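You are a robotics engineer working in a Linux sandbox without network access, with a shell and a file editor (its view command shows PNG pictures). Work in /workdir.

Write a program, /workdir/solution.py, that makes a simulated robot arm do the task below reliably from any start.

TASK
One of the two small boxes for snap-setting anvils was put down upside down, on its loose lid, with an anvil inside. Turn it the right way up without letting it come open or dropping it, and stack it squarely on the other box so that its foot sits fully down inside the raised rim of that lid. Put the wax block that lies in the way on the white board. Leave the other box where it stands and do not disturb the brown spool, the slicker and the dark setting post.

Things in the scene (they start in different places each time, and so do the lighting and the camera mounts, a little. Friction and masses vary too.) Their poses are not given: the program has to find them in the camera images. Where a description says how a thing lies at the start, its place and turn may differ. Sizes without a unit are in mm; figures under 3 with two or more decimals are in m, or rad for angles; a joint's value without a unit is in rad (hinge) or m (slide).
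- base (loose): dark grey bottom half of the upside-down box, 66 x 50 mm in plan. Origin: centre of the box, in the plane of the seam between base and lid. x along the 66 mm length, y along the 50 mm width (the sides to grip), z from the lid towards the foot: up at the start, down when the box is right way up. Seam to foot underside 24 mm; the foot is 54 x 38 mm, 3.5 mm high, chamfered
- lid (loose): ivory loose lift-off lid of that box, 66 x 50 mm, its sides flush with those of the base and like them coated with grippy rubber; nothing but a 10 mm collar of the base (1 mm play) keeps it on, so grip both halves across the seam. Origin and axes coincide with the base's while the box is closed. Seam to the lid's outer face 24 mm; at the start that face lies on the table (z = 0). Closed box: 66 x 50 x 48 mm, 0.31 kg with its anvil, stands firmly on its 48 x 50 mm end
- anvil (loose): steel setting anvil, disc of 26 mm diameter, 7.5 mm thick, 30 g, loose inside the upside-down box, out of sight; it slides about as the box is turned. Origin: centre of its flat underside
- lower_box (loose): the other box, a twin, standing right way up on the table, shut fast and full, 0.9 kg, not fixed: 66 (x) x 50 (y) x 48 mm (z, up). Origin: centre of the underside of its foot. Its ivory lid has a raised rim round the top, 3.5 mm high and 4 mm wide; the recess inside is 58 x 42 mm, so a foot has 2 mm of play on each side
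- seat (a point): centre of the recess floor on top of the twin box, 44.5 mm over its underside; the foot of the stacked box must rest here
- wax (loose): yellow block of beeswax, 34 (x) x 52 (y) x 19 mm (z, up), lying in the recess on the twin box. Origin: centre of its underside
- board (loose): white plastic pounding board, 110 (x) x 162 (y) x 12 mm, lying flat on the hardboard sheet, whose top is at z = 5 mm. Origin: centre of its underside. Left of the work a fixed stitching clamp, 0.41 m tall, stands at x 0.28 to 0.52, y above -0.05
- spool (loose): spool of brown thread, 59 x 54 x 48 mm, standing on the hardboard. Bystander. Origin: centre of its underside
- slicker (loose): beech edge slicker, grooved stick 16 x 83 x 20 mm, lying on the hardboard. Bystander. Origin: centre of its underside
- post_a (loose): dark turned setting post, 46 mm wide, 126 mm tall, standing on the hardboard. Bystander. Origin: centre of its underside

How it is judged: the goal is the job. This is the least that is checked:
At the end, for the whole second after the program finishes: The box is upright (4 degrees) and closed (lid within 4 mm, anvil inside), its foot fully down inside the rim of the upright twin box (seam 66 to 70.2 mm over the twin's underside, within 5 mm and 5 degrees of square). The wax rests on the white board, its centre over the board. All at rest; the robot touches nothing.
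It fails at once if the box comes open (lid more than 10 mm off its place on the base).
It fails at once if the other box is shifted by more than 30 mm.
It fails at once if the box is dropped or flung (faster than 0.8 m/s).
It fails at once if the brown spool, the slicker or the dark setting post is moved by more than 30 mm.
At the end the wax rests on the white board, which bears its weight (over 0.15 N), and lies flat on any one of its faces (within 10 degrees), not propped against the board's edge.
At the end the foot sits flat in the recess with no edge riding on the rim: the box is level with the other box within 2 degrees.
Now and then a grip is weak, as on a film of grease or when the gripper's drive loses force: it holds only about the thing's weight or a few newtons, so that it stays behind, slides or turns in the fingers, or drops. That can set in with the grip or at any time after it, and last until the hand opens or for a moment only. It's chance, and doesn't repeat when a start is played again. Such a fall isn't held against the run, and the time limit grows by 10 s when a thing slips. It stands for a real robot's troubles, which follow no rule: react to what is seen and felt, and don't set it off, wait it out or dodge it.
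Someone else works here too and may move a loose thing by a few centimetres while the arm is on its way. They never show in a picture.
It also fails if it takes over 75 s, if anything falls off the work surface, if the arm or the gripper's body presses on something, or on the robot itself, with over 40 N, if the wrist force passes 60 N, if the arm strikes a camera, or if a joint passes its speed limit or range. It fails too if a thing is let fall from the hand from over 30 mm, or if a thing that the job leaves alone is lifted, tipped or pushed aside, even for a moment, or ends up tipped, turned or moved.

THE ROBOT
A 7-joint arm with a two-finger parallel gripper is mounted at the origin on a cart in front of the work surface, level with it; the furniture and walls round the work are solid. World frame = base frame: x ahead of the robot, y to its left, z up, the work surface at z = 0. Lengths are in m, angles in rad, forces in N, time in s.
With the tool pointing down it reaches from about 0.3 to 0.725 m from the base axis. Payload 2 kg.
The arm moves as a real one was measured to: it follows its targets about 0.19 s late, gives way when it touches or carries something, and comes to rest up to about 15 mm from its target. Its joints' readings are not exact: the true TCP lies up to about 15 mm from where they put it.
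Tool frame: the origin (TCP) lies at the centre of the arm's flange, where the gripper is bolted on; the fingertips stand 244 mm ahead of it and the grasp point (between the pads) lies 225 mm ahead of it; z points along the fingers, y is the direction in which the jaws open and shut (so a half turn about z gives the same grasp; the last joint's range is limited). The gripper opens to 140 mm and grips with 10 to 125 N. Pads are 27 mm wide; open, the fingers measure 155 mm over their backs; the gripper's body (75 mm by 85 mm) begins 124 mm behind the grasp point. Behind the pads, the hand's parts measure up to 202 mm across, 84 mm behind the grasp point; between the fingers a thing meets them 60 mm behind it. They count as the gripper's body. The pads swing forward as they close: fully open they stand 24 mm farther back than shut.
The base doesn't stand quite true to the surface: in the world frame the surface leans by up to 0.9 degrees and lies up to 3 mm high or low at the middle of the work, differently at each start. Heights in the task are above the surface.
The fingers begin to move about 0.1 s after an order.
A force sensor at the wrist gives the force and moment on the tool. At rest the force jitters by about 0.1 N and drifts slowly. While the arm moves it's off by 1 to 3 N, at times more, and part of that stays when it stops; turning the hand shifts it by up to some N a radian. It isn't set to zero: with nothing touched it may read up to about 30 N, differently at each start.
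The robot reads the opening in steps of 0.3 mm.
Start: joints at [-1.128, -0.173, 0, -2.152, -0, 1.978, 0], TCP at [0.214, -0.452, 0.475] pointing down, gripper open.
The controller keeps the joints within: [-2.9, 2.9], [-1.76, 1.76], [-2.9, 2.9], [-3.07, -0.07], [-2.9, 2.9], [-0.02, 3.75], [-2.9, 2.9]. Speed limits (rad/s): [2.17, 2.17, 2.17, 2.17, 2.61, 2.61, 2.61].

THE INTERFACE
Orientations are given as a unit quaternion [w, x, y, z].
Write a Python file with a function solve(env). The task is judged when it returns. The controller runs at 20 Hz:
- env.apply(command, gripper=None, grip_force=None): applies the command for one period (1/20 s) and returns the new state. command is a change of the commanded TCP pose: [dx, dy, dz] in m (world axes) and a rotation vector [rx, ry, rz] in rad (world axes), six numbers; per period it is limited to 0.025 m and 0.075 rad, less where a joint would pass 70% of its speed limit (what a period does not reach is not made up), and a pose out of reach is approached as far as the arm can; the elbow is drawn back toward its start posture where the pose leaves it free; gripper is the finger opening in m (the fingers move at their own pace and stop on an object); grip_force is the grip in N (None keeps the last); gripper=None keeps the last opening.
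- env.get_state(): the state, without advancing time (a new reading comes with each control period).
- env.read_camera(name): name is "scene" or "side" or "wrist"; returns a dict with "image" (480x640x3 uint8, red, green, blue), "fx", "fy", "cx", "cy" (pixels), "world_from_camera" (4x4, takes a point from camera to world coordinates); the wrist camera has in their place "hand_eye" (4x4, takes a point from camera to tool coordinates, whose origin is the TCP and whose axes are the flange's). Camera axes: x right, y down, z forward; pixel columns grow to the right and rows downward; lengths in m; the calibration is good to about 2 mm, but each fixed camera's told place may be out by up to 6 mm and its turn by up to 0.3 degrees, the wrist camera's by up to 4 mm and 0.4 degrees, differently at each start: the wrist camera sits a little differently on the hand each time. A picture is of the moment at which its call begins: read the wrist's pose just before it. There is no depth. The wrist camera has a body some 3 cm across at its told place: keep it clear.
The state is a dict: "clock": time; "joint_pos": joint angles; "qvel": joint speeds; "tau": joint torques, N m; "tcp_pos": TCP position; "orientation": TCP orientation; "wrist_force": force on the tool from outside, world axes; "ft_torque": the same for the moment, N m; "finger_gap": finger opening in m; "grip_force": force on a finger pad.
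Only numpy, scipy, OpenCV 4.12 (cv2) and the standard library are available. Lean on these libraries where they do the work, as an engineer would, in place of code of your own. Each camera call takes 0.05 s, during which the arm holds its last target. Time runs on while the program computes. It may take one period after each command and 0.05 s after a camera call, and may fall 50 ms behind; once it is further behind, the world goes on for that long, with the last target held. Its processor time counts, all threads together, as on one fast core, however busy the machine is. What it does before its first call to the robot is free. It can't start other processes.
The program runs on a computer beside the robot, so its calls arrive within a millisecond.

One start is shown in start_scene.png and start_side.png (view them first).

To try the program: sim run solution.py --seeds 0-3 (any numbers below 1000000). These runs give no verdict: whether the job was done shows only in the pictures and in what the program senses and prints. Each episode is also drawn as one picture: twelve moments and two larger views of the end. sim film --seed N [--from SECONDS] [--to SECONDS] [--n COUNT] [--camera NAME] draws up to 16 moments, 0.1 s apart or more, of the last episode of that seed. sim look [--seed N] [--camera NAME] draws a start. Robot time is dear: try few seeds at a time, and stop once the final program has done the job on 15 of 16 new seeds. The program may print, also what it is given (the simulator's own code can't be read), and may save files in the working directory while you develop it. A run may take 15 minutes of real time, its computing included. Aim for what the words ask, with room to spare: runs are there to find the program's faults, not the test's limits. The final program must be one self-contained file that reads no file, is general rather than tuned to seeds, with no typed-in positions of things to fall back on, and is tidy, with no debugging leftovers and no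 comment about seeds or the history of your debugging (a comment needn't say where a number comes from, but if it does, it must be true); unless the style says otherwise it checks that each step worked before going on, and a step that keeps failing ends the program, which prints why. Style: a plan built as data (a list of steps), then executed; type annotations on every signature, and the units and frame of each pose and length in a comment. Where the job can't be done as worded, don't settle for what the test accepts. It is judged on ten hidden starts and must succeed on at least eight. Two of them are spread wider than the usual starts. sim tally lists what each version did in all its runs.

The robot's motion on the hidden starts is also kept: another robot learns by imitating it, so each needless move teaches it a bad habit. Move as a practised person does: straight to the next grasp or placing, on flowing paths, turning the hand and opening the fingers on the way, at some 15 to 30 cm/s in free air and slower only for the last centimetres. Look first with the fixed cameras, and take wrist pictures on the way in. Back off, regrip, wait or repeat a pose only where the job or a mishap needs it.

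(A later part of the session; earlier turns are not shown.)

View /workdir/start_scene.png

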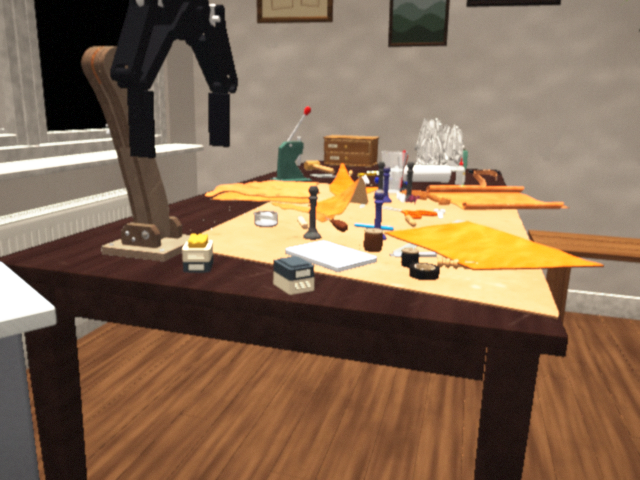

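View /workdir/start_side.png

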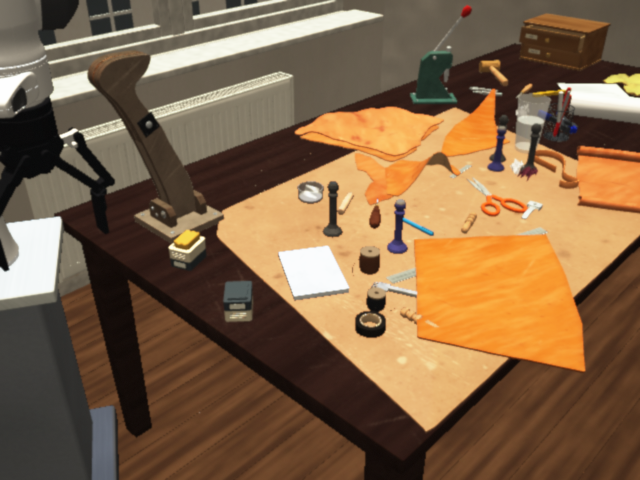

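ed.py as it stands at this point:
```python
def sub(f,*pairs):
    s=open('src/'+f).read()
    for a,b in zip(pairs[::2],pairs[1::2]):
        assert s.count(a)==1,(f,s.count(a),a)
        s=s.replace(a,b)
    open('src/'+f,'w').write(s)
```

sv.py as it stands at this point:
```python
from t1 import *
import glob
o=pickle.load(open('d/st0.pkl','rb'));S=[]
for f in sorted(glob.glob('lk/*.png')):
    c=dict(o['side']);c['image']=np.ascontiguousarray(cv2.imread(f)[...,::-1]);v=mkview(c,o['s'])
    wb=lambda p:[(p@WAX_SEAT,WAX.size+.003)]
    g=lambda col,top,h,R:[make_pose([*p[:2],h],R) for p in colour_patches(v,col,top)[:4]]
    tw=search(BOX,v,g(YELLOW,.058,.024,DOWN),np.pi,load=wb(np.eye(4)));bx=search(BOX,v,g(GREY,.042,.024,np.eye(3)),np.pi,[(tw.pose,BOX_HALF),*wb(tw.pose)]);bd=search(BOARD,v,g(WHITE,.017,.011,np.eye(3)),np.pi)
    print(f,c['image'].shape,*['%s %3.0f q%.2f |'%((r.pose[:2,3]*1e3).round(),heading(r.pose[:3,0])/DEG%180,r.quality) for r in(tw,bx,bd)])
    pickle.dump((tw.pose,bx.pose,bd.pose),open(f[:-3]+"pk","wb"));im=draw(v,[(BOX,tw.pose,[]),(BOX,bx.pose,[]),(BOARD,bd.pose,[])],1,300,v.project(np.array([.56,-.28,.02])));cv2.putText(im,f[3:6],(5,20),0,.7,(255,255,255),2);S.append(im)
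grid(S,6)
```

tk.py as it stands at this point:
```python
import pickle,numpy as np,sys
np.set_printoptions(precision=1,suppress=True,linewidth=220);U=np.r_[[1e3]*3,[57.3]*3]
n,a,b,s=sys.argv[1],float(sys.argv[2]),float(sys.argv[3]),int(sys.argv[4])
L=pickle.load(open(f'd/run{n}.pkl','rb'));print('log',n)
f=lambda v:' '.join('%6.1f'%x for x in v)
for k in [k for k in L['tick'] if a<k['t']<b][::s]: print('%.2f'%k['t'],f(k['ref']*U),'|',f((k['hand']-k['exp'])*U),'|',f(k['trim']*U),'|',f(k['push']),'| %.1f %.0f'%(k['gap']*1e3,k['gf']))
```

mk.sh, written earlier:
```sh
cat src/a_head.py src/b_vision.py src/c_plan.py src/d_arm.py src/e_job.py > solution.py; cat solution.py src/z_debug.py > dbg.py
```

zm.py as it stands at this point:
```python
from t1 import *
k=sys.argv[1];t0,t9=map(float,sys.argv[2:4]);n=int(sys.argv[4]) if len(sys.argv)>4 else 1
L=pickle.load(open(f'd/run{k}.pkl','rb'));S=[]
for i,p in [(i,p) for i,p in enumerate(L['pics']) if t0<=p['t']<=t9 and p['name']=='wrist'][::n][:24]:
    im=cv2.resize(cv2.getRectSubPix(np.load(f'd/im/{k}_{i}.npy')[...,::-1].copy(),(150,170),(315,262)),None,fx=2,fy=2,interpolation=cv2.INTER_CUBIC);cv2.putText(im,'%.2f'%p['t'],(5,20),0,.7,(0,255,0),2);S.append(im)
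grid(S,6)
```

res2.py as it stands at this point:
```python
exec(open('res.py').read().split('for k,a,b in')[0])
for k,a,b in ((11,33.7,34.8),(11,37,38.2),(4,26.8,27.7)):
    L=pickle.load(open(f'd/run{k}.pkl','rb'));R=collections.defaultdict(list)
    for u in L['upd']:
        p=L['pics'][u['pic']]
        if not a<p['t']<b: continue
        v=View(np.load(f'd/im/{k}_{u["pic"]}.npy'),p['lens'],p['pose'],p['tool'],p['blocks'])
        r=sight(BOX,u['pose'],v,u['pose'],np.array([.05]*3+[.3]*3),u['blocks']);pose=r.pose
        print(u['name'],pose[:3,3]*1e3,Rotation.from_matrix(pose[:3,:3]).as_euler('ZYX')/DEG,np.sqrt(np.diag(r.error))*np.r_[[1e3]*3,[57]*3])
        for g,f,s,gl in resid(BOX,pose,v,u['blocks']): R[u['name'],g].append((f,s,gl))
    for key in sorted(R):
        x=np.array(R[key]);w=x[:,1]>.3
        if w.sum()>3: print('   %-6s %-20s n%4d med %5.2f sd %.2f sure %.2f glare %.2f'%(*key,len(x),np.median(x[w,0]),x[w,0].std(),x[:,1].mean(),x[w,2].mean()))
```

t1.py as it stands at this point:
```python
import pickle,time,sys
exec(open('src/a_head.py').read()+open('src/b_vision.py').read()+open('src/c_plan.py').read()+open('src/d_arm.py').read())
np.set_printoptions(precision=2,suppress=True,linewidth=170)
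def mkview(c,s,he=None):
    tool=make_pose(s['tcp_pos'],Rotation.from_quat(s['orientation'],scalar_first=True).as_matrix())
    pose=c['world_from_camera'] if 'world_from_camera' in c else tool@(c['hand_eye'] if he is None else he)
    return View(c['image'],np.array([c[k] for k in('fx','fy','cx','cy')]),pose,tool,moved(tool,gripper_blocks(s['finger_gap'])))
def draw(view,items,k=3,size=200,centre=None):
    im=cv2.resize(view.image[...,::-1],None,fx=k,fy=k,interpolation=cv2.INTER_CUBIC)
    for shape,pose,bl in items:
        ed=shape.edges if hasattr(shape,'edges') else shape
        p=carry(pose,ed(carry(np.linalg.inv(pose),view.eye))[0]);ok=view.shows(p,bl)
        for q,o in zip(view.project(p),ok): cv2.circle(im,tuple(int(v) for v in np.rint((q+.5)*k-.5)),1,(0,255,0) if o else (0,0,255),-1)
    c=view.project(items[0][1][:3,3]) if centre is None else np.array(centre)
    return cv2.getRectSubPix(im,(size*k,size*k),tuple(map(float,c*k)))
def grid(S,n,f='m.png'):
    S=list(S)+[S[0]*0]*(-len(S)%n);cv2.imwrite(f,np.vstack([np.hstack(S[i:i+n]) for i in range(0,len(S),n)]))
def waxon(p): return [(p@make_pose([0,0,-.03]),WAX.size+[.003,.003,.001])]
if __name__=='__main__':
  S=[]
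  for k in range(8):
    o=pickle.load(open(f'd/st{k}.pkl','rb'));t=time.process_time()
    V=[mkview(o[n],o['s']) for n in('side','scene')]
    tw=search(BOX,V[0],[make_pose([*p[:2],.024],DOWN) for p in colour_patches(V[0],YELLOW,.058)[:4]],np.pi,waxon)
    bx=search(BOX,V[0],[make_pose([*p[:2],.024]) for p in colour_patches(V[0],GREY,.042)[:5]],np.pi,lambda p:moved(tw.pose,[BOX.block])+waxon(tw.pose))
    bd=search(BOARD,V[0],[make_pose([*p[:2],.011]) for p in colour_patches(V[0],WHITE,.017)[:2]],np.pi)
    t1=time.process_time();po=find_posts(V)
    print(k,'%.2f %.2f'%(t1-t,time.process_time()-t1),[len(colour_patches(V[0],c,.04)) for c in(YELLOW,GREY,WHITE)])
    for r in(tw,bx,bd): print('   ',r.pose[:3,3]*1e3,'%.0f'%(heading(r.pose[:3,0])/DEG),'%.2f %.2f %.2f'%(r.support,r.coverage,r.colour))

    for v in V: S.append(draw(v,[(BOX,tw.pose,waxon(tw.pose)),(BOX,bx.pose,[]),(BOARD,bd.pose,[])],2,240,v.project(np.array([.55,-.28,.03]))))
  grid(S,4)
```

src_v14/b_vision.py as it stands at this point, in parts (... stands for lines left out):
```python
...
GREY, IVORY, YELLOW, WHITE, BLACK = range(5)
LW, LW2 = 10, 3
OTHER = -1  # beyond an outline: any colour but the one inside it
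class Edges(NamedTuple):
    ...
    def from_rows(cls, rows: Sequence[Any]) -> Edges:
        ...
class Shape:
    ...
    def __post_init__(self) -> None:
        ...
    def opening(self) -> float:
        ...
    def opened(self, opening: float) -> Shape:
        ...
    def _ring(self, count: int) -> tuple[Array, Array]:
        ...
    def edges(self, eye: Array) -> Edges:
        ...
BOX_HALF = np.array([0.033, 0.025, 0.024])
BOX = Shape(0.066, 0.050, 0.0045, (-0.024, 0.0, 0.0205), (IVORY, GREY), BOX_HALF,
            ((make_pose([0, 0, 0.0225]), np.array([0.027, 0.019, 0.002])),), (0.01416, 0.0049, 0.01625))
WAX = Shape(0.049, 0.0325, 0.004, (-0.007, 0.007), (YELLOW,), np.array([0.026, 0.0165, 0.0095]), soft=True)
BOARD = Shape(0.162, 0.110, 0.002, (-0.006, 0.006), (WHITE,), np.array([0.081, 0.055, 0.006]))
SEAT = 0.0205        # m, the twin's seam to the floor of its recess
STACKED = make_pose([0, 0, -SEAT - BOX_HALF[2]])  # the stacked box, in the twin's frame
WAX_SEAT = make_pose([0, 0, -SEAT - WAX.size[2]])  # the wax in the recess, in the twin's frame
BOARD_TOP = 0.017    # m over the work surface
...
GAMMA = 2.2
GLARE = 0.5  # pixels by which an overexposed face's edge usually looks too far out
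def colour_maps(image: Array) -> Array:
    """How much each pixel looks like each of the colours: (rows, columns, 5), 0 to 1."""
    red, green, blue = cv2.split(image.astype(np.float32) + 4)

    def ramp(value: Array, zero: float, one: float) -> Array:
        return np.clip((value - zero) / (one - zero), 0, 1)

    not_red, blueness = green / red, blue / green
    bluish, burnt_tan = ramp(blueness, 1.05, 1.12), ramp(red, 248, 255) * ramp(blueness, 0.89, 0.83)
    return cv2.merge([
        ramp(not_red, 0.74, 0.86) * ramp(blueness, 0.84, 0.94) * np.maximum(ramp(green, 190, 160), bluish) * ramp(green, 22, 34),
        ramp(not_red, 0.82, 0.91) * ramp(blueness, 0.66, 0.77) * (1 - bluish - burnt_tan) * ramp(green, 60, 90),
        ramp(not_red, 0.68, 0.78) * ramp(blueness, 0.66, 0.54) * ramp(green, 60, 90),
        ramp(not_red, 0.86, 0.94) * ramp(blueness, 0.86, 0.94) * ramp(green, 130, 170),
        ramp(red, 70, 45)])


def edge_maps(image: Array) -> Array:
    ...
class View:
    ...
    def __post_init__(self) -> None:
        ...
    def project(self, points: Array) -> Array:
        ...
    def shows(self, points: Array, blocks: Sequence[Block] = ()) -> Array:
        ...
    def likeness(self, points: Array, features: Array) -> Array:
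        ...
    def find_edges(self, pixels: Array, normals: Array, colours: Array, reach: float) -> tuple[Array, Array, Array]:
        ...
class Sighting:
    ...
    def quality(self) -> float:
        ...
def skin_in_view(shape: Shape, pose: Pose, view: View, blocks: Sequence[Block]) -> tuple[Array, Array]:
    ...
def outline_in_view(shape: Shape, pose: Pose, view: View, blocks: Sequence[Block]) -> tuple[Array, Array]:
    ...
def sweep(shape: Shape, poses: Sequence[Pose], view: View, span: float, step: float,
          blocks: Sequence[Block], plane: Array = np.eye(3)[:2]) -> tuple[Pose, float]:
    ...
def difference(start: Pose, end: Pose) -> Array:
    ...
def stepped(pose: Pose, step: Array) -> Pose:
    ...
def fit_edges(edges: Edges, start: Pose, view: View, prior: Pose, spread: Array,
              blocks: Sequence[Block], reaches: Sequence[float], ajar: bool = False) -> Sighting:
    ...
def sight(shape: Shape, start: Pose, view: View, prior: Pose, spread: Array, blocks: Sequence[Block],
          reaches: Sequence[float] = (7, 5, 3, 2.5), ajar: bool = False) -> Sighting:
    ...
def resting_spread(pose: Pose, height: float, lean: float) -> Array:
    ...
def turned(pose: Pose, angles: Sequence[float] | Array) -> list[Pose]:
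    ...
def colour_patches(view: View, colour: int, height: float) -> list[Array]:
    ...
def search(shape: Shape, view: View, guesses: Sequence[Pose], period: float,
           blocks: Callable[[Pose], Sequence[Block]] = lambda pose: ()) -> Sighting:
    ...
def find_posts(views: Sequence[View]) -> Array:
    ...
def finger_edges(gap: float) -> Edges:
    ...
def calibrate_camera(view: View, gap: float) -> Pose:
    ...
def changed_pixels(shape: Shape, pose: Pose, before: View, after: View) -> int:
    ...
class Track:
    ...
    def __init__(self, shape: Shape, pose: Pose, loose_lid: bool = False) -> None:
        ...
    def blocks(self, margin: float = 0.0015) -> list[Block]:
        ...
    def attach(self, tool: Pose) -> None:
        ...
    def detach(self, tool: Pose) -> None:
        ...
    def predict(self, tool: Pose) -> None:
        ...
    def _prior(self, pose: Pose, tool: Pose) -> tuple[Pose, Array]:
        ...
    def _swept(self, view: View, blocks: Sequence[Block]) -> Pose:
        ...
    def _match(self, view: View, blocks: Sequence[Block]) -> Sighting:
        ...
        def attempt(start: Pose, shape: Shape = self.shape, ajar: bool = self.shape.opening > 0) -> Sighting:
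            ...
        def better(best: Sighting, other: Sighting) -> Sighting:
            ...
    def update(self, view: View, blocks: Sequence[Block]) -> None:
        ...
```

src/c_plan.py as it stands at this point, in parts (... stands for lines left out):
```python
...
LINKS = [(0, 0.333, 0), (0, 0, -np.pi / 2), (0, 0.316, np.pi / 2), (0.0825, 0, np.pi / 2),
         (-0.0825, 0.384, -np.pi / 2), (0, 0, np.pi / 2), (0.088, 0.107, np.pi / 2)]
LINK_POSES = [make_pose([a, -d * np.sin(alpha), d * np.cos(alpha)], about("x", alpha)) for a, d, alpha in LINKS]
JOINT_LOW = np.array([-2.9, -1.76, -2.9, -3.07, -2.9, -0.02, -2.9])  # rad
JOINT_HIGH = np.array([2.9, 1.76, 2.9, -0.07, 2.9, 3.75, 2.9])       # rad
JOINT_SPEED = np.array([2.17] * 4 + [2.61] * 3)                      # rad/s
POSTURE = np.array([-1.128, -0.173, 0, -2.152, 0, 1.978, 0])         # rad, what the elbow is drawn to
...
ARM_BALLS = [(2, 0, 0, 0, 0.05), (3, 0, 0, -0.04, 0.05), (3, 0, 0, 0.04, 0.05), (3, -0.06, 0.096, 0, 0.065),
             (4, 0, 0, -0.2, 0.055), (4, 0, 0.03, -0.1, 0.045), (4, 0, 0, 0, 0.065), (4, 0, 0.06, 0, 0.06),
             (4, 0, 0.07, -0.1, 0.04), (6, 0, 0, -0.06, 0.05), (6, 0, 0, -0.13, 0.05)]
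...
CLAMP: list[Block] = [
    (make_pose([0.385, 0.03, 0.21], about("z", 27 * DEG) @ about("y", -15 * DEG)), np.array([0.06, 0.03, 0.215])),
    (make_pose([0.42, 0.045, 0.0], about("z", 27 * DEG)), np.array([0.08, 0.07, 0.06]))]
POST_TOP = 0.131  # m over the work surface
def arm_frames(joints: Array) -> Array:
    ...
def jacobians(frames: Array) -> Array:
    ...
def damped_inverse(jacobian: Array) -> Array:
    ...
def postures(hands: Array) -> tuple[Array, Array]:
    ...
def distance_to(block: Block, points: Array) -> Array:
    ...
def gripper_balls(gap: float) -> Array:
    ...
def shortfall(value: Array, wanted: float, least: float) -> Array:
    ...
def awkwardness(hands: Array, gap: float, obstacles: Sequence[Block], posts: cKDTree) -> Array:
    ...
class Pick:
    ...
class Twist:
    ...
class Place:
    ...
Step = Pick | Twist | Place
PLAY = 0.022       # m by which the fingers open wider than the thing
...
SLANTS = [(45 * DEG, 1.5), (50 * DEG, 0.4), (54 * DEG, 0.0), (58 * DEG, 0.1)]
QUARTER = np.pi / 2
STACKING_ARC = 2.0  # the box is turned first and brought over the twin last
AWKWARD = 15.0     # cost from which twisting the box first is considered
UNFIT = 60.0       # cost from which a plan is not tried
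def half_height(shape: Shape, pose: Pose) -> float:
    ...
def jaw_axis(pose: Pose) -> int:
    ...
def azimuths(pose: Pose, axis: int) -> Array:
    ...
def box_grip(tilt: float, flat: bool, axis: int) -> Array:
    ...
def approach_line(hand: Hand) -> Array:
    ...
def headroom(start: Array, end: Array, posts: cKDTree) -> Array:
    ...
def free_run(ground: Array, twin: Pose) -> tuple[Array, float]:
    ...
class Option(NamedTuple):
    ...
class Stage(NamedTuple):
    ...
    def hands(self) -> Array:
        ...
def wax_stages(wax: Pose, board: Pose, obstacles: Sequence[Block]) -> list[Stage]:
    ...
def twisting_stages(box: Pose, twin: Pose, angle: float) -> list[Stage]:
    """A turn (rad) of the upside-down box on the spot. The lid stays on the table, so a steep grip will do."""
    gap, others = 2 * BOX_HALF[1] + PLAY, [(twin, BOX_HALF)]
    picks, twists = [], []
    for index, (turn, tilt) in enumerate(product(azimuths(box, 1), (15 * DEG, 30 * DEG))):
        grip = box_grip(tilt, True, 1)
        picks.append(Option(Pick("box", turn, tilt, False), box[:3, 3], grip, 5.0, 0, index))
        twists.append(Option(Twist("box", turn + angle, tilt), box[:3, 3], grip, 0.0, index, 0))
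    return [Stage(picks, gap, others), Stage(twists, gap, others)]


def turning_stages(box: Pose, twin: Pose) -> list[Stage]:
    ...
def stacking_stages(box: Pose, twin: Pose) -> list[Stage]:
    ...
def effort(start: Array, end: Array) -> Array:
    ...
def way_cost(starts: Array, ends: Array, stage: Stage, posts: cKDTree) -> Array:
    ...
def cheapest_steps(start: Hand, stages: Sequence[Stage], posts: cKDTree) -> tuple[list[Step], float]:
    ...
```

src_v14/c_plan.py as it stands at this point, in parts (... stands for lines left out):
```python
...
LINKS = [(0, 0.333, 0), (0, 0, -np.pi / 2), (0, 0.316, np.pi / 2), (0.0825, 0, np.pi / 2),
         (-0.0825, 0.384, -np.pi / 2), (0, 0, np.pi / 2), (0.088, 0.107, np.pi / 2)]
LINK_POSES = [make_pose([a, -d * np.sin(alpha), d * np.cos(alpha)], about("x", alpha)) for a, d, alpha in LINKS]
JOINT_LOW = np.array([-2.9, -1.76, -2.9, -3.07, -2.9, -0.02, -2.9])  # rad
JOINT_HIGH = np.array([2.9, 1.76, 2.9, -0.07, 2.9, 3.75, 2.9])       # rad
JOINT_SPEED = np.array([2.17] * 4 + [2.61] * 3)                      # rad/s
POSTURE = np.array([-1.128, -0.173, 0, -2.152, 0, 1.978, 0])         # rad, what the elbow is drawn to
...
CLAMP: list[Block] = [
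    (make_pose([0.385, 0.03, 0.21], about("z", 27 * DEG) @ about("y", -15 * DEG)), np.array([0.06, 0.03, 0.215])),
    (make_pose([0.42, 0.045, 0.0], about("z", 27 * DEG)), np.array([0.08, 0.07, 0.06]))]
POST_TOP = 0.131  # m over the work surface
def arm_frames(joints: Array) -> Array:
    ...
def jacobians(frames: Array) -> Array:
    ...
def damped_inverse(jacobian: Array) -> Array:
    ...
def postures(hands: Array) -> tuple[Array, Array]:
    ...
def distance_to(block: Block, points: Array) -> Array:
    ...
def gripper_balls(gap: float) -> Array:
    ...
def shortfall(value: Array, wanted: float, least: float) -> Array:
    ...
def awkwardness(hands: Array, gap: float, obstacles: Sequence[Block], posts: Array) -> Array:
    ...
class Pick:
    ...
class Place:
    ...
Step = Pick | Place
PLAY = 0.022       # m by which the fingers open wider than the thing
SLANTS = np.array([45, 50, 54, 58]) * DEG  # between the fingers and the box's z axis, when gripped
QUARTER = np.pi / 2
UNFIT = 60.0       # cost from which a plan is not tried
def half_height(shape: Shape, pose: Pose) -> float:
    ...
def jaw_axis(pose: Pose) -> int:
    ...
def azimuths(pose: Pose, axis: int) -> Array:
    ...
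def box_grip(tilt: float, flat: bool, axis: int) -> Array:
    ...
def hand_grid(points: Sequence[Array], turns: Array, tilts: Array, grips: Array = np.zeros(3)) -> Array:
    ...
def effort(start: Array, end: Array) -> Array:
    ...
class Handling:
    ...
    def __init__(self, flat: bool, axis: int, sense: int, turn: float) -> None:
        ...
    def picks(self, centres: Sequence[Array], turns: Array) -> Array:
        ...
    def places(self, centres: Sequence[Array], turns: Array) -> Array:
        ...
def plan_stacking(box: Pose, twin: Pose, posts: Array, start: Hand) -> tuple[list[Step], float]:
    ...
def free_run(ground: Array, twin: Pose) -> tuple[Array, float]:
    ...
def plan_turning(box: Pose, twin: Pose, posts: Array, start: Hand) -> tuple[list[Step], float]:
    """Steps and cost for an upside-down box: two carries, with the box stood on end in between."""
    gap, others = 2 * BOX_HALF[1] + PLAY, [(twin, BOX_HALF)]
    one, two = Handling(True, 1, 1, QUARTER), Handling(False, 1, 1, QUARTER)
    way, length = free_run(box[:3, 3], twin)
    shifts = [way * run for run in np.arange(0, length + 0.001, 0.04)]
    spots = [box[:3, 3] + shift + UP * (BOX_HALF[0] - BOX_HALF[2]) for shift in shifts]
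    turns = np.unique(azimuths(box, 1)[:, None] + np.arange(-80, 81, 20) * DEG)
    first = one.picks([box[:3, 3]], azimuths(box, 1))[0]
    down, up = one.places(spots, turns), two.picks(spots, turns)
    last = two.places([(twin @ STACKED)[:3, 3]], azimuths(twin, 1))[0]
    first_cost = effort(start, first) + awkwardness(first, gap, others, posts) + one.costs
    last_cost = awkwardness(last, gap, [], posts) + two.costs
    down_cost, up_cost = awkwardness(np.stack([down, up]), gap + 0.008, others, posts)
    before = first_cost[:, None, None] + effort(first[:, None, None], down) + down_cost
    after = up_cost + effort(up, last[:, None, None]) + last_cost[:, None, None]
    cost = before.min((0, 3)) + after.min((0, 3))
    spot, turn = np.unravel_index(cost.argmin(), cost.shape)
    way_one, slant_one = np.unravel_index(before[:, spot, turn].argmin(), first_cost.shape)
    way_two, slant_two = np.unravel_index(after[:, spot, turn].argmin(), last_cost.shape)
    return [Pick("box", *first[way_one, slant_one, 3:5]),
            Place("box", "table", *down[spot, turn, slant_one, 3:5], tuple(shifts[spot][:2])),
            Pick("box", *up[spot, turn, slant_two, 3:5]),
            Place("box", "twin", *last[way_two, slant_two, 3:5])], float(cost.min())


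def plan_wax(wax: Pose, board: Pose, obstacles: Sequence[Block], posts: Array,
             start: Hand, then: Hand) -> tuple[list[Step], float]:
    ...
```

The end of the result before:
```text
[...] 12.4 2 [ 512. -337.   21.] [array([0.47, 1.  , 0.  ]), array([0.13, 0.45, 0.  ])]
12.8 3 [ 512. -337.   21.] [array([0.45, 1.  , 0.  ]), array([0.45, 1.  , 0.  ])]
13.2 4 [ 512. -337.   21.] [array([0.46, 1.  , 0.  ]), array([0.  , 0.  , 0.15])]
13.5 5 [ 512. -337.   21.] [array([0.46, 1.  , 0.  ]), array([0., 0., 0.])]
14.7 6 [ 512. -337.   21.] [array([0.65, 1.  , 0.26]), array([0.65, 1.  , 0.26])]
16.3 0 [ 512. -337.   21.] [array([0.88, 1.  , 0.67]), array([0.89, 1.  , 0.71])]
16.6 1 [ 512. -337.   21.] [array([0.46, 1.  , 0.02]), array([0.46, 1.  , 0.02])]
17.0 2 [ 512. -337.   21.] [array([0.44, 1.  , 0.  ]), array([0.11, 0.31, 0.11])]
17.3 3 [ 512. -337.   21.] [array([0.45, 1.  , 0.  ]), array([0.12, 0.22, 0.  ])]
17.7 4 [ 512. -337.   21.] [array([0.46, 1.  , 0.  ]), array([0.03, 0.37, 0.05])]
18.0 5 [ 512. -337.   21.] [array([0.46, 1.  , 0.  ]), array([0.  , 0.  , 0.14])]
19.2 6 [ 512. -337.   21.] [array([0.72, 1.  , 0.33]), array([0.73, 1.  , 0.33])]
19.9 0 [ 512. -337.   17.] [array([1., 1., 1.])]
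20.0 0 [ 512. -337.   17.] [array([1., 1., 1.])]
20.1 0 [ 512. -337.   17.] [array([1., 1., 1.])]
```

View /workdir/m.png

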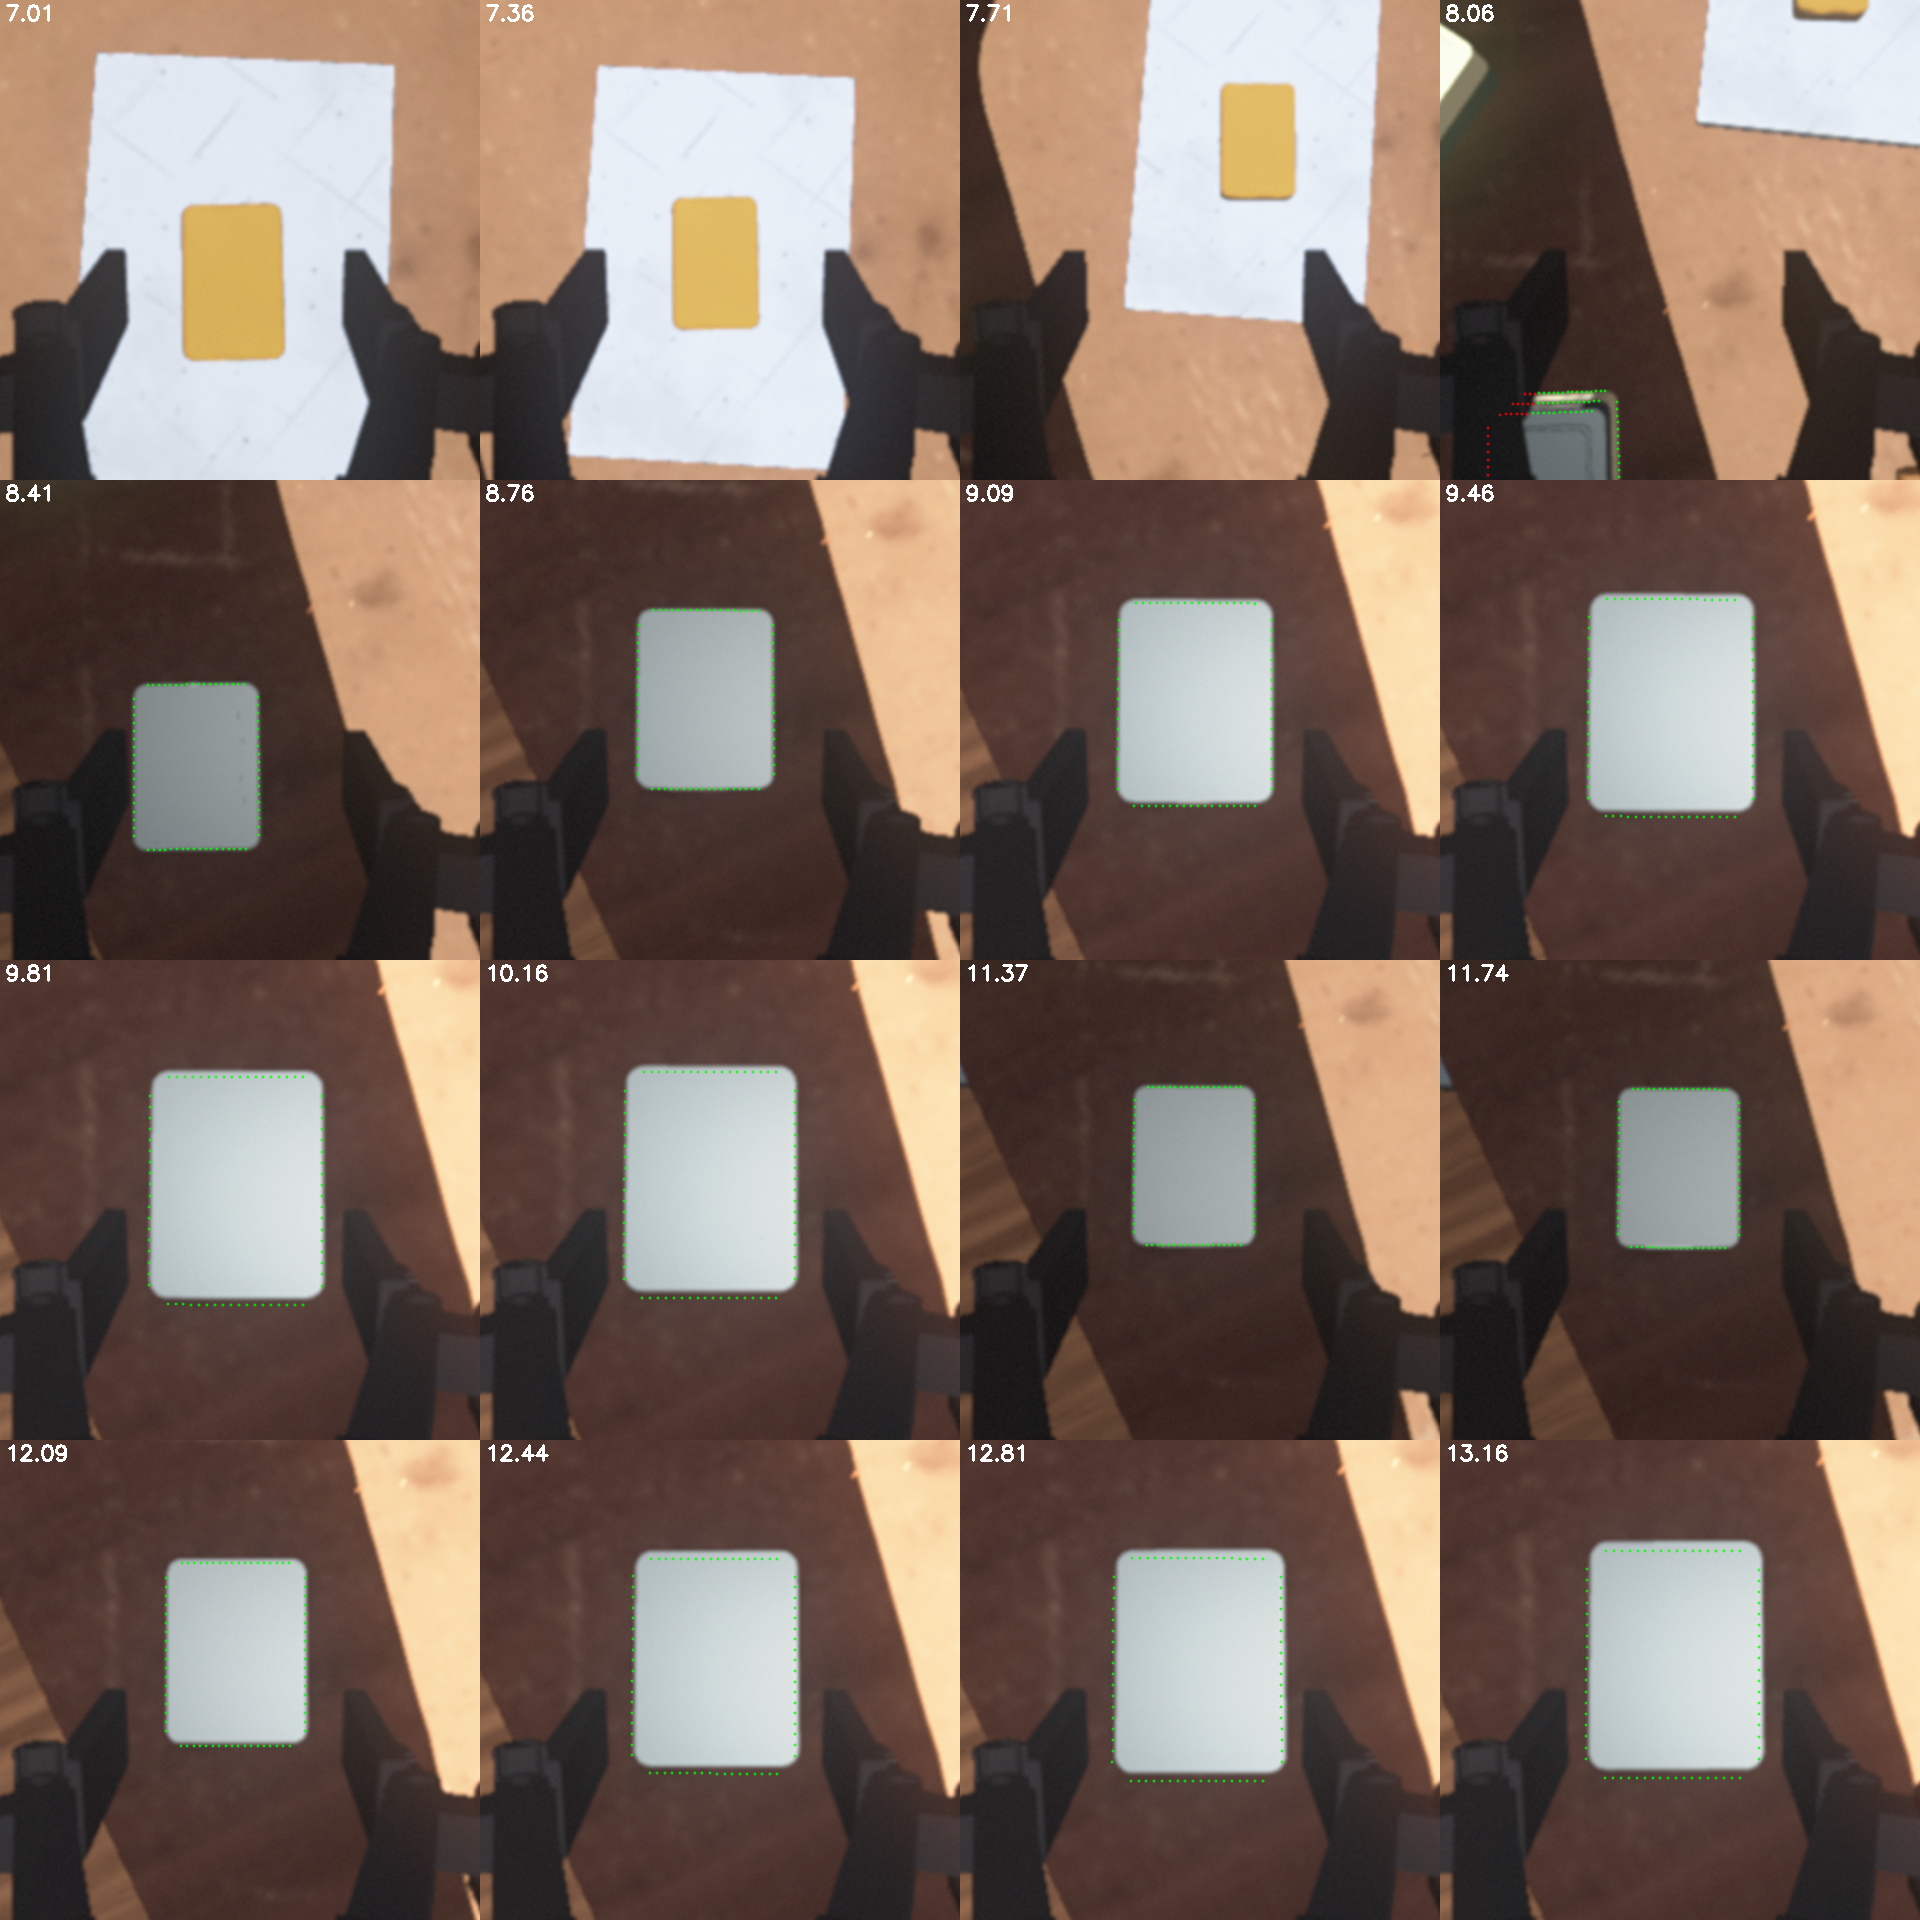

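```bash
cd /workdir; cat > co.py <<'E'
from t1 import *
R={0:[],1:[]}
for k in range(10,26):
    L=pickle.load(open(f'd/run{k}.pkl','rb'));r={0:[],1:[]}
    for u in L['upd']:
        if u['name'] in('box','twin') and (u['misses']==0 or k==24 and u['misses']<7) and u['pic']%2==0 and not(k==24 and L['pics'][u['pic']]['t']>19.3):
            p=L['pics'][u['pic']];im=np.load(f'd/im/{k}_{u["pic"]}.npy');v=View.__new__(View);v.image,v.lens,v.pose,v.blocks,v.eye=im,p['lens'],p['pose'],p['blocks'],p['pose'][:3,3]
            P,c=skin_in_view(BOX,u['pose'],v,u['blocks']);x=np.rint(v.project(P)).astype(int);px=im[x[:,1],x[:,0]]+4.
            for n in(0,1): r[n]+=list(px[(c==n)&(px[:,1]>160)])
    print(k,*['%s n%4d g/r %s b/g %s |'%(['grey','ivory'][n],len(r[n]),np.percentile(np.array(r[n])[:,1]/np.array(r[n])[:,0],[5,50,95,99]).round(3),np.percentile(np.array(r[n])[:,2]/np.array(r[n])[:,1],[5,50,95])) for n in(0,1) if r[n]])
E
sed -i 's/^R=/np.set_printoptions(precision=3);R=/' co.py; python3 co.py
```

```text
10 grey n  18 g/r [1.007 1.018 1.096 1.101] b/g [0.917 0.934 1.031] | ivory n1235 g/r [0.946 0.996 1.    1.   ] b/g [0.853 0.965 1.   ] |
11 grey n  22 g/r [1.    1.026 1.093 1.101] b/g [0.917 0.953 1.053] | ivory n1526 g/r [0.957 0.998 1.    1.   ] b/g [0.873 0.973 1.   ] |
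12 grey n   9 g/r [1.004 1.094 1.102 1.103] b/g [1.033 1.037 1.043] | ivory n1115 g/r [0.931 1.    1.004 1.012] b/g [0.842 0.984 1.   ] |
13 grey n  31 g/r [0.995 1.085 1.099 1.1  ] b/g [0.966 1.07  1.079] | ivory n 746 g/r [0.939 1.    1.    1.   ] b/g [0.878 1.    1.   ] |
14 grey n  15 g/r [0.935 0.947 0.971 0.975] b/g [0.831 0.912 0.941] | ivory n 663 g/r [0.929 0.988 1.    1.   ] b/g [0.824 0.917 0.988] |
15 grey n  10 g/r [1.016 1.051 1.058 1.058] b/g [0.992 0.998 1.022] | ivory n 663 g/r [0.921 1.    1.012 1.029] b/g [0.824 0.961 1.   ] |
16 grey n  12 g/r [0.976 0.984 1.069 1.072] b/g [0.944 1.002 1.042] | ivory n 937 g/r [0.935 1.    1.    1.004] b/g [0.858 0.973 1.   ] |
17 grey n  77 g/r [0.989 1.061 1.072 1.074] b/g [0.932 1.046 1.054] | ivory n 815 g/r [0.934 0.976 1.    1.   ] b/g [0.869 0.927 1.   ] |
18 grey n  20 g/r [1.01  1.085 1.095 1.095] b/g [0.984 1.044 1.055] | ivory n 891 g/r [0.949 1.    1.    1.004] b/g [0.865 0.985 1.   ] |
19 grey n   2 g/r [0.965 0.965 0.965 0.965] b/g [0.96  0.979 0.998] | ivory n1197 g/r [0.945 0.985 1.    1.   ] b/g [0.866 0.932 0.996] |
20 grey n   6 g/r [1.042 1.049 1.052 1.052] b/g [0.974 0.983 0.985] | ivory n 851 g/r [0.94  0.988 1.    1.004] b/g [0.854 0.933 1.   ] |
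21 grey n   5 g/r [0.963 0.971 0.982 0.984] b/g [0.939 0.947 0.965] | ivory n 796 g/r [0.937 0.992 1.    1.004] b/g [0.838 0.933 1.   ] |
22 grey n  24 g/r [0.953 0.961 0.971 0.975] b/g [0.948 0.964 0.973] | ivory n1043 g/r [0.953 0.996 1.    1.   ] b/g [0.866 0.984 0.996] |
23 grey n  15 g/r [1.033 1.105 1.12  1.123] b/g [0.959 1.068 1.074] | ivory n 982 g/r [0.963 1.    1.    1.004] b/g [0.88  0.996 1.   ] |
24 grey n 244 g/r [0.977 1.048 1.06  1.064] b/g [0.9   1.005 1.014] | ivory n 339 g/r [0.93  1.    1.008 1.008] b/g [0.813 0.953 1.   ] |
25 grey n  13 g/r [1.037 1.081 1.097 1.102] b/g [1.012 1.036 1.046] | ivory n 504 g/r [0.943 1.    1.    1.   ] b/g [0.854 0.992 1.   ] |
```

```bash
cd /workdir; python3 - <<'E'
from ed import sub
sub('b_vision.py','''    bluish, burnt_tan = ramp(blueness, 1.05, 1.12), ramp(red, 248, 255) * ramp(blueness, 0.89, 0.83)
''','''    bluish = np.maximum(ramp(blueness, 1.05, 1.12), ramp(not_red, 1.015, 1.04))  # the base, even where it shines
    burnt_tan = ramp(red, 248, 255) * ramp(blueness, 0.89, 0.83)
''')
sub('c_plan.py','''    for index, (turn, tilt) in enumerate(product(azimuths(box, 1), (15 * DEG, 30 * DEG))):
''','''    tilts = (30 * DEG, 38 * DEG)  # any steeper, the camera sees only the glare of the foot's face
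    for index, (turn, tilt) in enumerate(product(azimuths(box, 1), tilts)):
''')
E
sh mk.sh; python3 sv.py >sv2.txt; python3 t9.py | grep -v '^5[0-9][0-9]\.' | cut -c1-200| head -20; python3 rp.py 24 8 12.5 1 box | cut -c1-110;  python3 st.py "[{}]" "12,13,14,15,16,17,20,21"
```

```text
1013  12.9  12.9 -128/  0 -128/  0 -115/ 50 -115/-40 -115/ 40   52/-50 [126  58  68  43  47 148] jm 0.59 miss 0 t0.1
2003  58.4  13.4 -122/ 18 -122/ 18  -87/ 30 -122/ 30 -122/ 54   18/-36   18/ 36   58/-54 [ 59  62  72 142 192  72  70  80] jm 0.32 miss 0 t1.0
2005   6.9   6.9 -116/  0 -116/  0 -108/ 54 -148/-36 -148/ 40 -116/-50 [153  60  68  76  76  45] jm 0.48 miss 0 t0.2
twists 30 unfit 12
[ 0.42 -0.12]  75 [ 0.44 -0.24]  22 143.4 143.4 -158/ 18  -98/ 18 -105/ 45   15/-45   15/ 36   22/-54 [ 74  63  72 -58 -58 -13] jm 0.02 miss 0 t0.7
[ 0.42 -0.13]  55 [ 0.46 -0.25]  22 129.9 129.9 -158/ 18 -128/ 18 -125/ 45   15/-45   15/ 36   22/-54 [ 90  59  64 -54 -52  -7] jm 0.01 miss 0 t0.4
[ 0.39 -0.15]  74 [ 0.45 -0.24]  14 125.0 109.7 -166/  0 -136/  0 -106/ 30 -141/ 30 -141/ 50   19/-40   19/ 45   14/-45 [ 61  57  65  77  77 -48 -33   5] jm 0.04 miss 0 t0.5
[ 0.41 -0.18]  30 [ 0.46 -0.28]  47  55.1  55.1 -133/  0 -133/  0 -150/ 45   10/-45   10/ 40   47/-50 [ 89  57  54 -39 -20  24] jm 0.01 miss 0 t0.4
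[ 0.44 -0.13]  81 [ 0.47 -0.27] 104  95.6  95.6  -76/ 18  -76/ 18  -99/ 45 -159/-45 -159/ 45  104/-45 [166  64  70 -29 -37   7] jm 0.12 miss 0 t0.3
[ 0.43 -0.12]  84 [ 0.46 -0.25]  37 129.8 129.1 -143/ 18 -113/ 18  -96/ 30 -131/ 30 -131/ 50 -151/-40 -151/ 45 -143/-45 [115  64  75  51  51 -33 -36  -5] jm 0.18 miss 0 t0.5
[ 0.52 -0.36]  11 [ 0.38 -0.13]  22  67.7  67.7 -158/ 18  -98/ 18 -169/ 54   31/-36   31/ 32   22/-58 [-34  -8  74 114  78  51] jm 0.05 miss 0 t0.5
[ 0.47 -0.34]  41 [ 0.41 -0.12]  22  62.7  62.7   22/ 18  -98/ 18 -139/ 54   21/-36   21/ 32   22/-58 [-29 -22  69 108  92  40] jm 0.09 miss 0 t0.6
[ 0.41 -0.17]  49 [ 0.45 -0.27]  87  65.8  65.8  -93/  0 -123/  0 -131/ 54 -171/-36 -171/ 45   87/-45 [ 78  73  94   2 -27  12] jm 0.07 miss 0 t0.3
[ 0.45 -0.14]  83 [ 0.42 -0.23]  81  94.4  94.4  -99/  9  -99/  9  -97/ 45 -157/-45 -157/ 45   81/-45 [ 92  83  95 -21 -22 -12] jm 0.16 miss 0 t0.4
[ 0.51 -0.48]  22 [ 0.43 -0.12]  31  53.7  53.7 -149/ 18  -89/ 18 -158/ 54   22/-36   22/ 36   31/-54 [-22  -6  75 122  67  46] jm 0.25 miss 0 t0.9
[ 0.4  -0.16]  59 [ 0.45 -0.26]  39  69.2  69.2 -141/  0 -141/  0 -121/ 45 -161/-45 -161/ 45 -141/-45 [ 77  67  68  -9 -21  12] jm 0.13 miss 0 t0.6
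[ 0.45 -0.14]  17 [ 0.48 -0.28]  34  78.6  78.6 -146/  0 -146/  0 -163/ 50 -143/-40 -143/ 45 -146/-45 [ 96  61  18 -20 -17  20] jm 0.12 miss 0 t0.6
[ 0.41 -0.17]  78 [ 0.48 -0.26]  97  62.0  62.0  -83/  9  -83/  9 -102/ 45 -162/-45 -162/ 45   97/-45 [130  52  71  -8 -16  22] jm 0.13 miss 0 t0.3
[ 0.42 -0.13]  39 [ 0.49 -0.28]  86  58.1  55.6  -94/  9 -124/  9 -141/ 38 -106/ 38 -106/ 50 -166/-40 -166/ 45   86/-45 [146  68  51  54  77  -5 -13  29] jm 0.11 miss 0 t0.4
[ 0.48 -0.22]  24 [ 0.41 -0.12]  43  41.5  41.5 -137/ 18  -77/ 18 -156/ 58   24/-32   24/ 36   43/-54 [-11   8  82  22  46  50] jm 0.26 miss 0 t0.3
8.06   box m0 [ 513.6 -337.4   21. ] 5ms [-0.1 -0.1 -0.5  0.   0.  -0. ] q0.93 v0.49 o0.0
8.41   box m0 [ 512.7 -336.2   21.6] 5ms [-0.1  0.1 -0.1  0.3  0.1  0. ] q0.95 v1.00 o0.0
8.76   box m0 [ 512.5 -336.    21.3] 8ms [-0.1  0.1 -0.3  0.2  0.1 -0. ] q0.93 v1.00 o0.0
9.09   box m0 [ 512.7 -335.2   21. ] 7ms [ 0.   0.3 -0.3  0.2  0.1 -0. ] q0.88 v1.00 o0.0
9.46   box m0 [ 512.8 -334.7   20.7] 6ms [ 0.   0.3 -0.3  0.1  0.1 -0. ] q0.85 v1.00 o0.0
9.81   box m0 [ 512.9 -334.4   20.8] 5ms [0.1 0.2 0.  0.1 0.  0.1] q0.90 v1.00 o0.0
10.16   box m0 [ 512.9 -334.3   20.6] 5ms [-0.   0.1 -0.3  0.1  0.  -0. ] q0.84 v1.00 o0.0
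11.37   box m0 [ 512.2 -336.5   20.6] 5ms [-0.1 -0.3  0.2  0.1  0.  -0.1] q0.94 v1.00 o0.0
11.74   box m0 [ 512.2 -336.7   20.6] 5ms [-0.1 -0.1 -0.   0.1  0.  -0.1] q0.93 v1.00 o0.0
12.09   box m0 [ 512.5 -335.8   20.4] 8ms [ 0.1  0.3 -0.2  0.1  0.   0. ] q0.91 v1.00 o0.0
12.44   box m0 [ 512.8 -334.7   20.6] 9ms [0.1 0.2 0.1 0.  0.  0.1] q0.91 v1.00 o0.0
stack [-104.2  157.    41.8 -171.    55.4    0.7]
{}
 12   -0.7  -0.4  -1.2 p  0.7 ez -0.8  |   -2.2  -0.0  -1.7 p  0.7 ez -1.3  |   -1.1   0.1  -0.9 p -0.2 ez -1.1
 13   -2.4  -0.8  -2.5 p  0.5 ez -2.3  |   -1.9  -0.3  -2.3 p -1.6 ez -3.2  |   -2.1  -0.3  -1.5 p -1.1 ez -2.1
 14   -0.1  -1.2  -0.2 p  0.3 ez  0.0  |   -0.8  -0.7   0.0 p -0.4 ez -0.2
 15   -0.2  -1.7  -1.2 p  0.4 ez -1.0  |   -0.7  -0.8  -0.7 p -0.2 ez -0.9
 16    0.0  -0.8  -0.9 p  0.5 ez -0.6  |   -0.7  -0.1  -0.8 p  0.2 ez -0.7
 17    2.2  -0.2  -0.1 p -0.1 ez -0.2  |    0.9  -0.1  -0.7 p -0.2 ez -0.9
 20   -1.0  -0.2  -1.2 p  0.3 ez -1.0  |   -0.9   0.4  -0.8 p  0.4 ez -0.5
 21   -0.6  -0.6  -0.6 p  0.3 ez -0.4  |   -1.0  -0.2  -0.5 p  0.2 ez -0.4
```

```bash
cd /workdir; python3 - <<'E'
from ed import sub
sub('c_plan.py','np.arange(0, length + 0.001, 0.04)','np.linspace(0, length, int(np.ceil(length / 0.05)) + 1)')
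E
sh mk.sh; python3 t9.py | grep -A3 twists | cut -c1-160; sim run dbg.py --seeds 2003; python3 tk.py 26 9.5 15 4
```

```text
twists 28 unfit 9
[ 0.42 -0.12]  75 [ 0.44 -0.24]  22 135.2 135.2 -158/ 18  -98/ 18 -105/ 45   15/-45   15/ 36   22/-54 [ 74  63  72 -58 -54 -10] jm 0.03 miss 0 t0.6
[ 0.42 -0.13]  55 [ 0.46 -0.25]  22 101.1 101.1 -158/ 18 -128/ 18 -125/ 45   15/-45   15/ 40   22/-50 [ 90  59  64 -55 -38   6] jm 0.03 miss 0 t0.6
[ 0.39 -0.15]  74 [ 0.45 -0.24]  14 125.0 109.7 -166/  0 -136/  0 -106/ 30 -141/ 30 -141/ 50   19/-40   19/ 45   14/-45 [ 61  57  65  77  77 -48 -33   5] jm 0.0
seed 2003: ran (36.08 s, 2.63 s of it while the program computed)
  peaks (forces smoothed over 0.04 s; joint_speed as a share of its limit): {'wrist_N': 7.31, 'joint_speed': 0.49}
  printed:
    0.35 pick wax  -121/18 
    4.26 place wax board -91/18 
    At 4.8 s: the wax is gone from the fingers.
    4.81 release  
    5.06 withdraw  
    6.26 find_again wax 
    6.31 pick wax  -121/18 
    8.52 place wax board -121/18 
    10.72 release  
    10.97 pick box  -86/30 
    15.92 release  
    16.17 pick box  -121/54 
       changed 0 gap 45.2 l0 -15.8 bite -13.4
    18.62 place box table 19/-36 
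    24.32 release  
    24.52 pick box  19/36 
       changed 0 gap 45.5 l0 17.2 bite -12.9
    28.58 place box twin 59/-54 
    33.27 release  [ 0.1 -0.  -0.7 -0.1  0.4  0.1]
    33.48 withdraw  
    Done: the wax is on the board and the box is stacked, [-0.6  0.8 -0.5] mm and [-0.1  0.1  1.4] degrees off its seat as the wrist camera sees it.
    end 34.6 open -0.0 wax on board [ 0. -2. 28.] [-0.6  0.8 -0.5 -0.1  0.1  1.4]
    log 26
seed 2003 drawn, picture: /workdir/pics/film_65_2003.png
1 run
log 26
9.52  582.7 -115.0   84.5 -121.1   13.3   -0.0 |   -4.0   -0.2    5.9    0.1    0.1    0.1 |   -1.9    0.2    2.1   -0.2   -0.1   -0.3 |    1.2   -0.0    1.1 | 32.9 25
9.77  625.5 -100.7   63.9 -121.0   11.7   -0.0 |   -2.1   -1.8    3.2   -0.0    0.0   -0.0 |   -1.8    0.3    2.0   -0.2   -0.1   -0.3 |    2.2    0.6   -0.2 | 32.9 25
10.02  630.5  -98.3   57.0 -120.9   11.8   -0.0 |   -1.2    1.8   -1.9    0.0    0.2   -0.1 |   -1.6    0.2    2.0   -0.2   -0.1   -0.3 |    0.9    2.3   -0.6 | 32.9 25
10.22  630.4  -98.0   48.3 -120.9   12.0   -0.0 |   -1.6   -0.3   -1.0    0.0    0.1    0.0 |   -1.3    0.2    2.7   -0.2   -0.1   -0.3 |   -0.6   -0.4   -0.6 | 32.9 25
10.47  630.4  -97.4   43.1 -120.9   12.1   -0.0 |   -0.9   -0.4    3.1    0.0   -0.1    0.2 |   -0.9    0.3    1.9   -0.2   -0.1   -0.3 |   -0.5   -2.1    0.2 | 32.9 25
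10.72  630.4  -97.5   42.7 -120.9   12.1   -0.0 |    1.3    0.4    2.8    0.0    0.2    0.2 |   -1.5    0.2    2.3   -0.2   -0.1   -0.3 |   -0.0    0.0    1.3 | 32.9 25
10.92  630.4  -97.5   42.7 -120.9   12.1   -0.0 |    1.5    0.2    1.9    0.0    0.3    0.2 |   -1.5    0.2    2.3   -0.2   -0.1   -0.3 |    0.2    0.3    0.8 | 55.0 0
11.17  630.1  -97.9   50.1 -120.9   12.1   -0.0 |    1.1    0.3    0.7    0.0    0.3    0.1 |   -1.6    0.3    2.0   -0.3   -0.1   -0.3 |    0.1   -0.0   -0.5 | 71.7 0
11.42  628.4 -101.1   82.5 -120.8   12.2   -0.0 |    0.4   -0.3   -3.3   -0.1   -0.1   -0.1 |   -1.6    0.3    2.1   -0.3   -0.1   -0.3 |   -0.5    0.4   -1.9 | 72.0 0
11.62  619.1 -123.4  111.9 -118.1   13.6   -0.0 |    2.7    0.2    0.6   -0.1   -0.1    0.3 |   -1.7    0.3    2.2   -0.3   -0.1   -0.3 |    0.4    0.3   -0.8 | 72.0 0
11.87  599.3 -172.0  120.7 -111.9   16.7   -0.0 |   -1.3   -0.1    1.0    0.1   -0.3   -0.0 |   -1.7    0.3    2.2   -0.3   -0.1   -0.3 |   -0.7    2.3    1.6 | 72.0 0
12.12  574.5 -233.3  119.4 -104.0   20.7   -0.0 |   -3.0   -0.0    1.7   -0.2   -0.5   -0.2 |   -1.7    0.3    2.2   -0.3   -0.1   -0.3 |    0.1   -0.4    2.1 | 72.0 0
12.32  552.2 -288.6  118.3  -96.9   24.3   -0.0 |   -1.6    3.6    2.9   -0.4   -0.6   -0.3 |   -1.7    0.2    2.2   -0.3   -0.1   -0.3 |    0.4   -0.6    0.7 | 72.0 0
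12.57  532.3 -340.4  106.9  -90.8   27.4   -0.0 |    0.2    0.8    3.7   -0.3    0.0    0.2 |   -1.7    0.2    2.1   -0.3   -0.1   -0.3 |   -0.2   -1.7   -0.0 | 72.0 0
12.87  515.8 -373.3   84.9  -86.4   29.8   -0.0 |    3.0    1.7    2.2   -0.6   -0.6    0.0 |   -1.7    0.1    2.0   -0.2   -0.1   -0.3 |   -1.5   -1.9   -0.7 | 72.0 0
13.12  513.9 -374.8   75.7  -86.2   30.0    0.0 |    0.8   -0.8   -0.1   -0.3   -0.3    0.1 |   -1.8   -0.0    1.9   -0.2   -0.1   -0.2 |   -0.2    0.4   -0.3 | 72.0 0
13.32  513.5 -371.3   58.5  -86.2   30.0    0.0 |   -1.0    0.7   -0.0   -0.2    0.2    0.2 |   -1.5   -0.0    2.1   -0.2   -0.0   -0.2 |    0.3    1.7   -0.7 | 72.0 0
13.57  513.0 -366.7   38.5  -86.3   30.0    0.0 |    0.2   -0.1    2.0   -0.0   -0.4   -0.0 |   -1.5   -0.1    1.7   -0.2   -0.0   -0.2 |    0.1   -0.0   -1.3 | 72.0 0
13.82  513.0 -364.3   29.4  -86.3   30.0    0.0 |   -1.8    0.0    0.1   -0.0   -0.1   -0.2 |   -1.4   -0.3    1.6   -0.1   -0.1   -0.2 |    0.1    0.1    0.1 | 72.0 0
14.02  513.0 -362.7   23.4  -86.3   30.0    0.0 |    0.7    0.9    2.2    0.1   -0.1    0.1 |   -1.2   -0.4    1.3   -0.1   -0.1   -0.2 |    0.4    0.2    0.9 | 72.0 0
14.27  513.1 -362.4   23.2  -86.2   30.0    0.0 |   -0.4    0.6    1.1   -0.1    0.0   -0.1 |   -1.2   -0.8    0.7   -0.1   -0.1   -0.2 |    1.0    0.5    0.5 | 72.0 0
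14.47  513.1 -362.4   23.2  -86.2   30.0    0.0 |   -0.8   -0.4    0.2   -0.1   -0.1   -0.1 |   -1.1   -0.9    0.5   -0.1   -0.1   -0.2 |    3.9   -1.7    1.1 | 49.6 3
14.72  513.1 -362.4   23.2  -86.3   30.0    0.0 |    0.3   -1.7    1.2    0.1   -0.3   -0.0 |   -1.1   -0.8    0.3   -0.1   -0.1   -0.2 |   -0.0   -1.0   -0.0 | 46.1 99
14.92  510.9 -362.4   23.2  -90.9   30.0    0.0 |    0.3   -1.9    0.9    0.0   -0.2   -0.0 |   -1.2   -0.7   -0.0   -0.0   -0.1   -0.2 |   -0.9   -0.3    3.2 | 46.1 99
```

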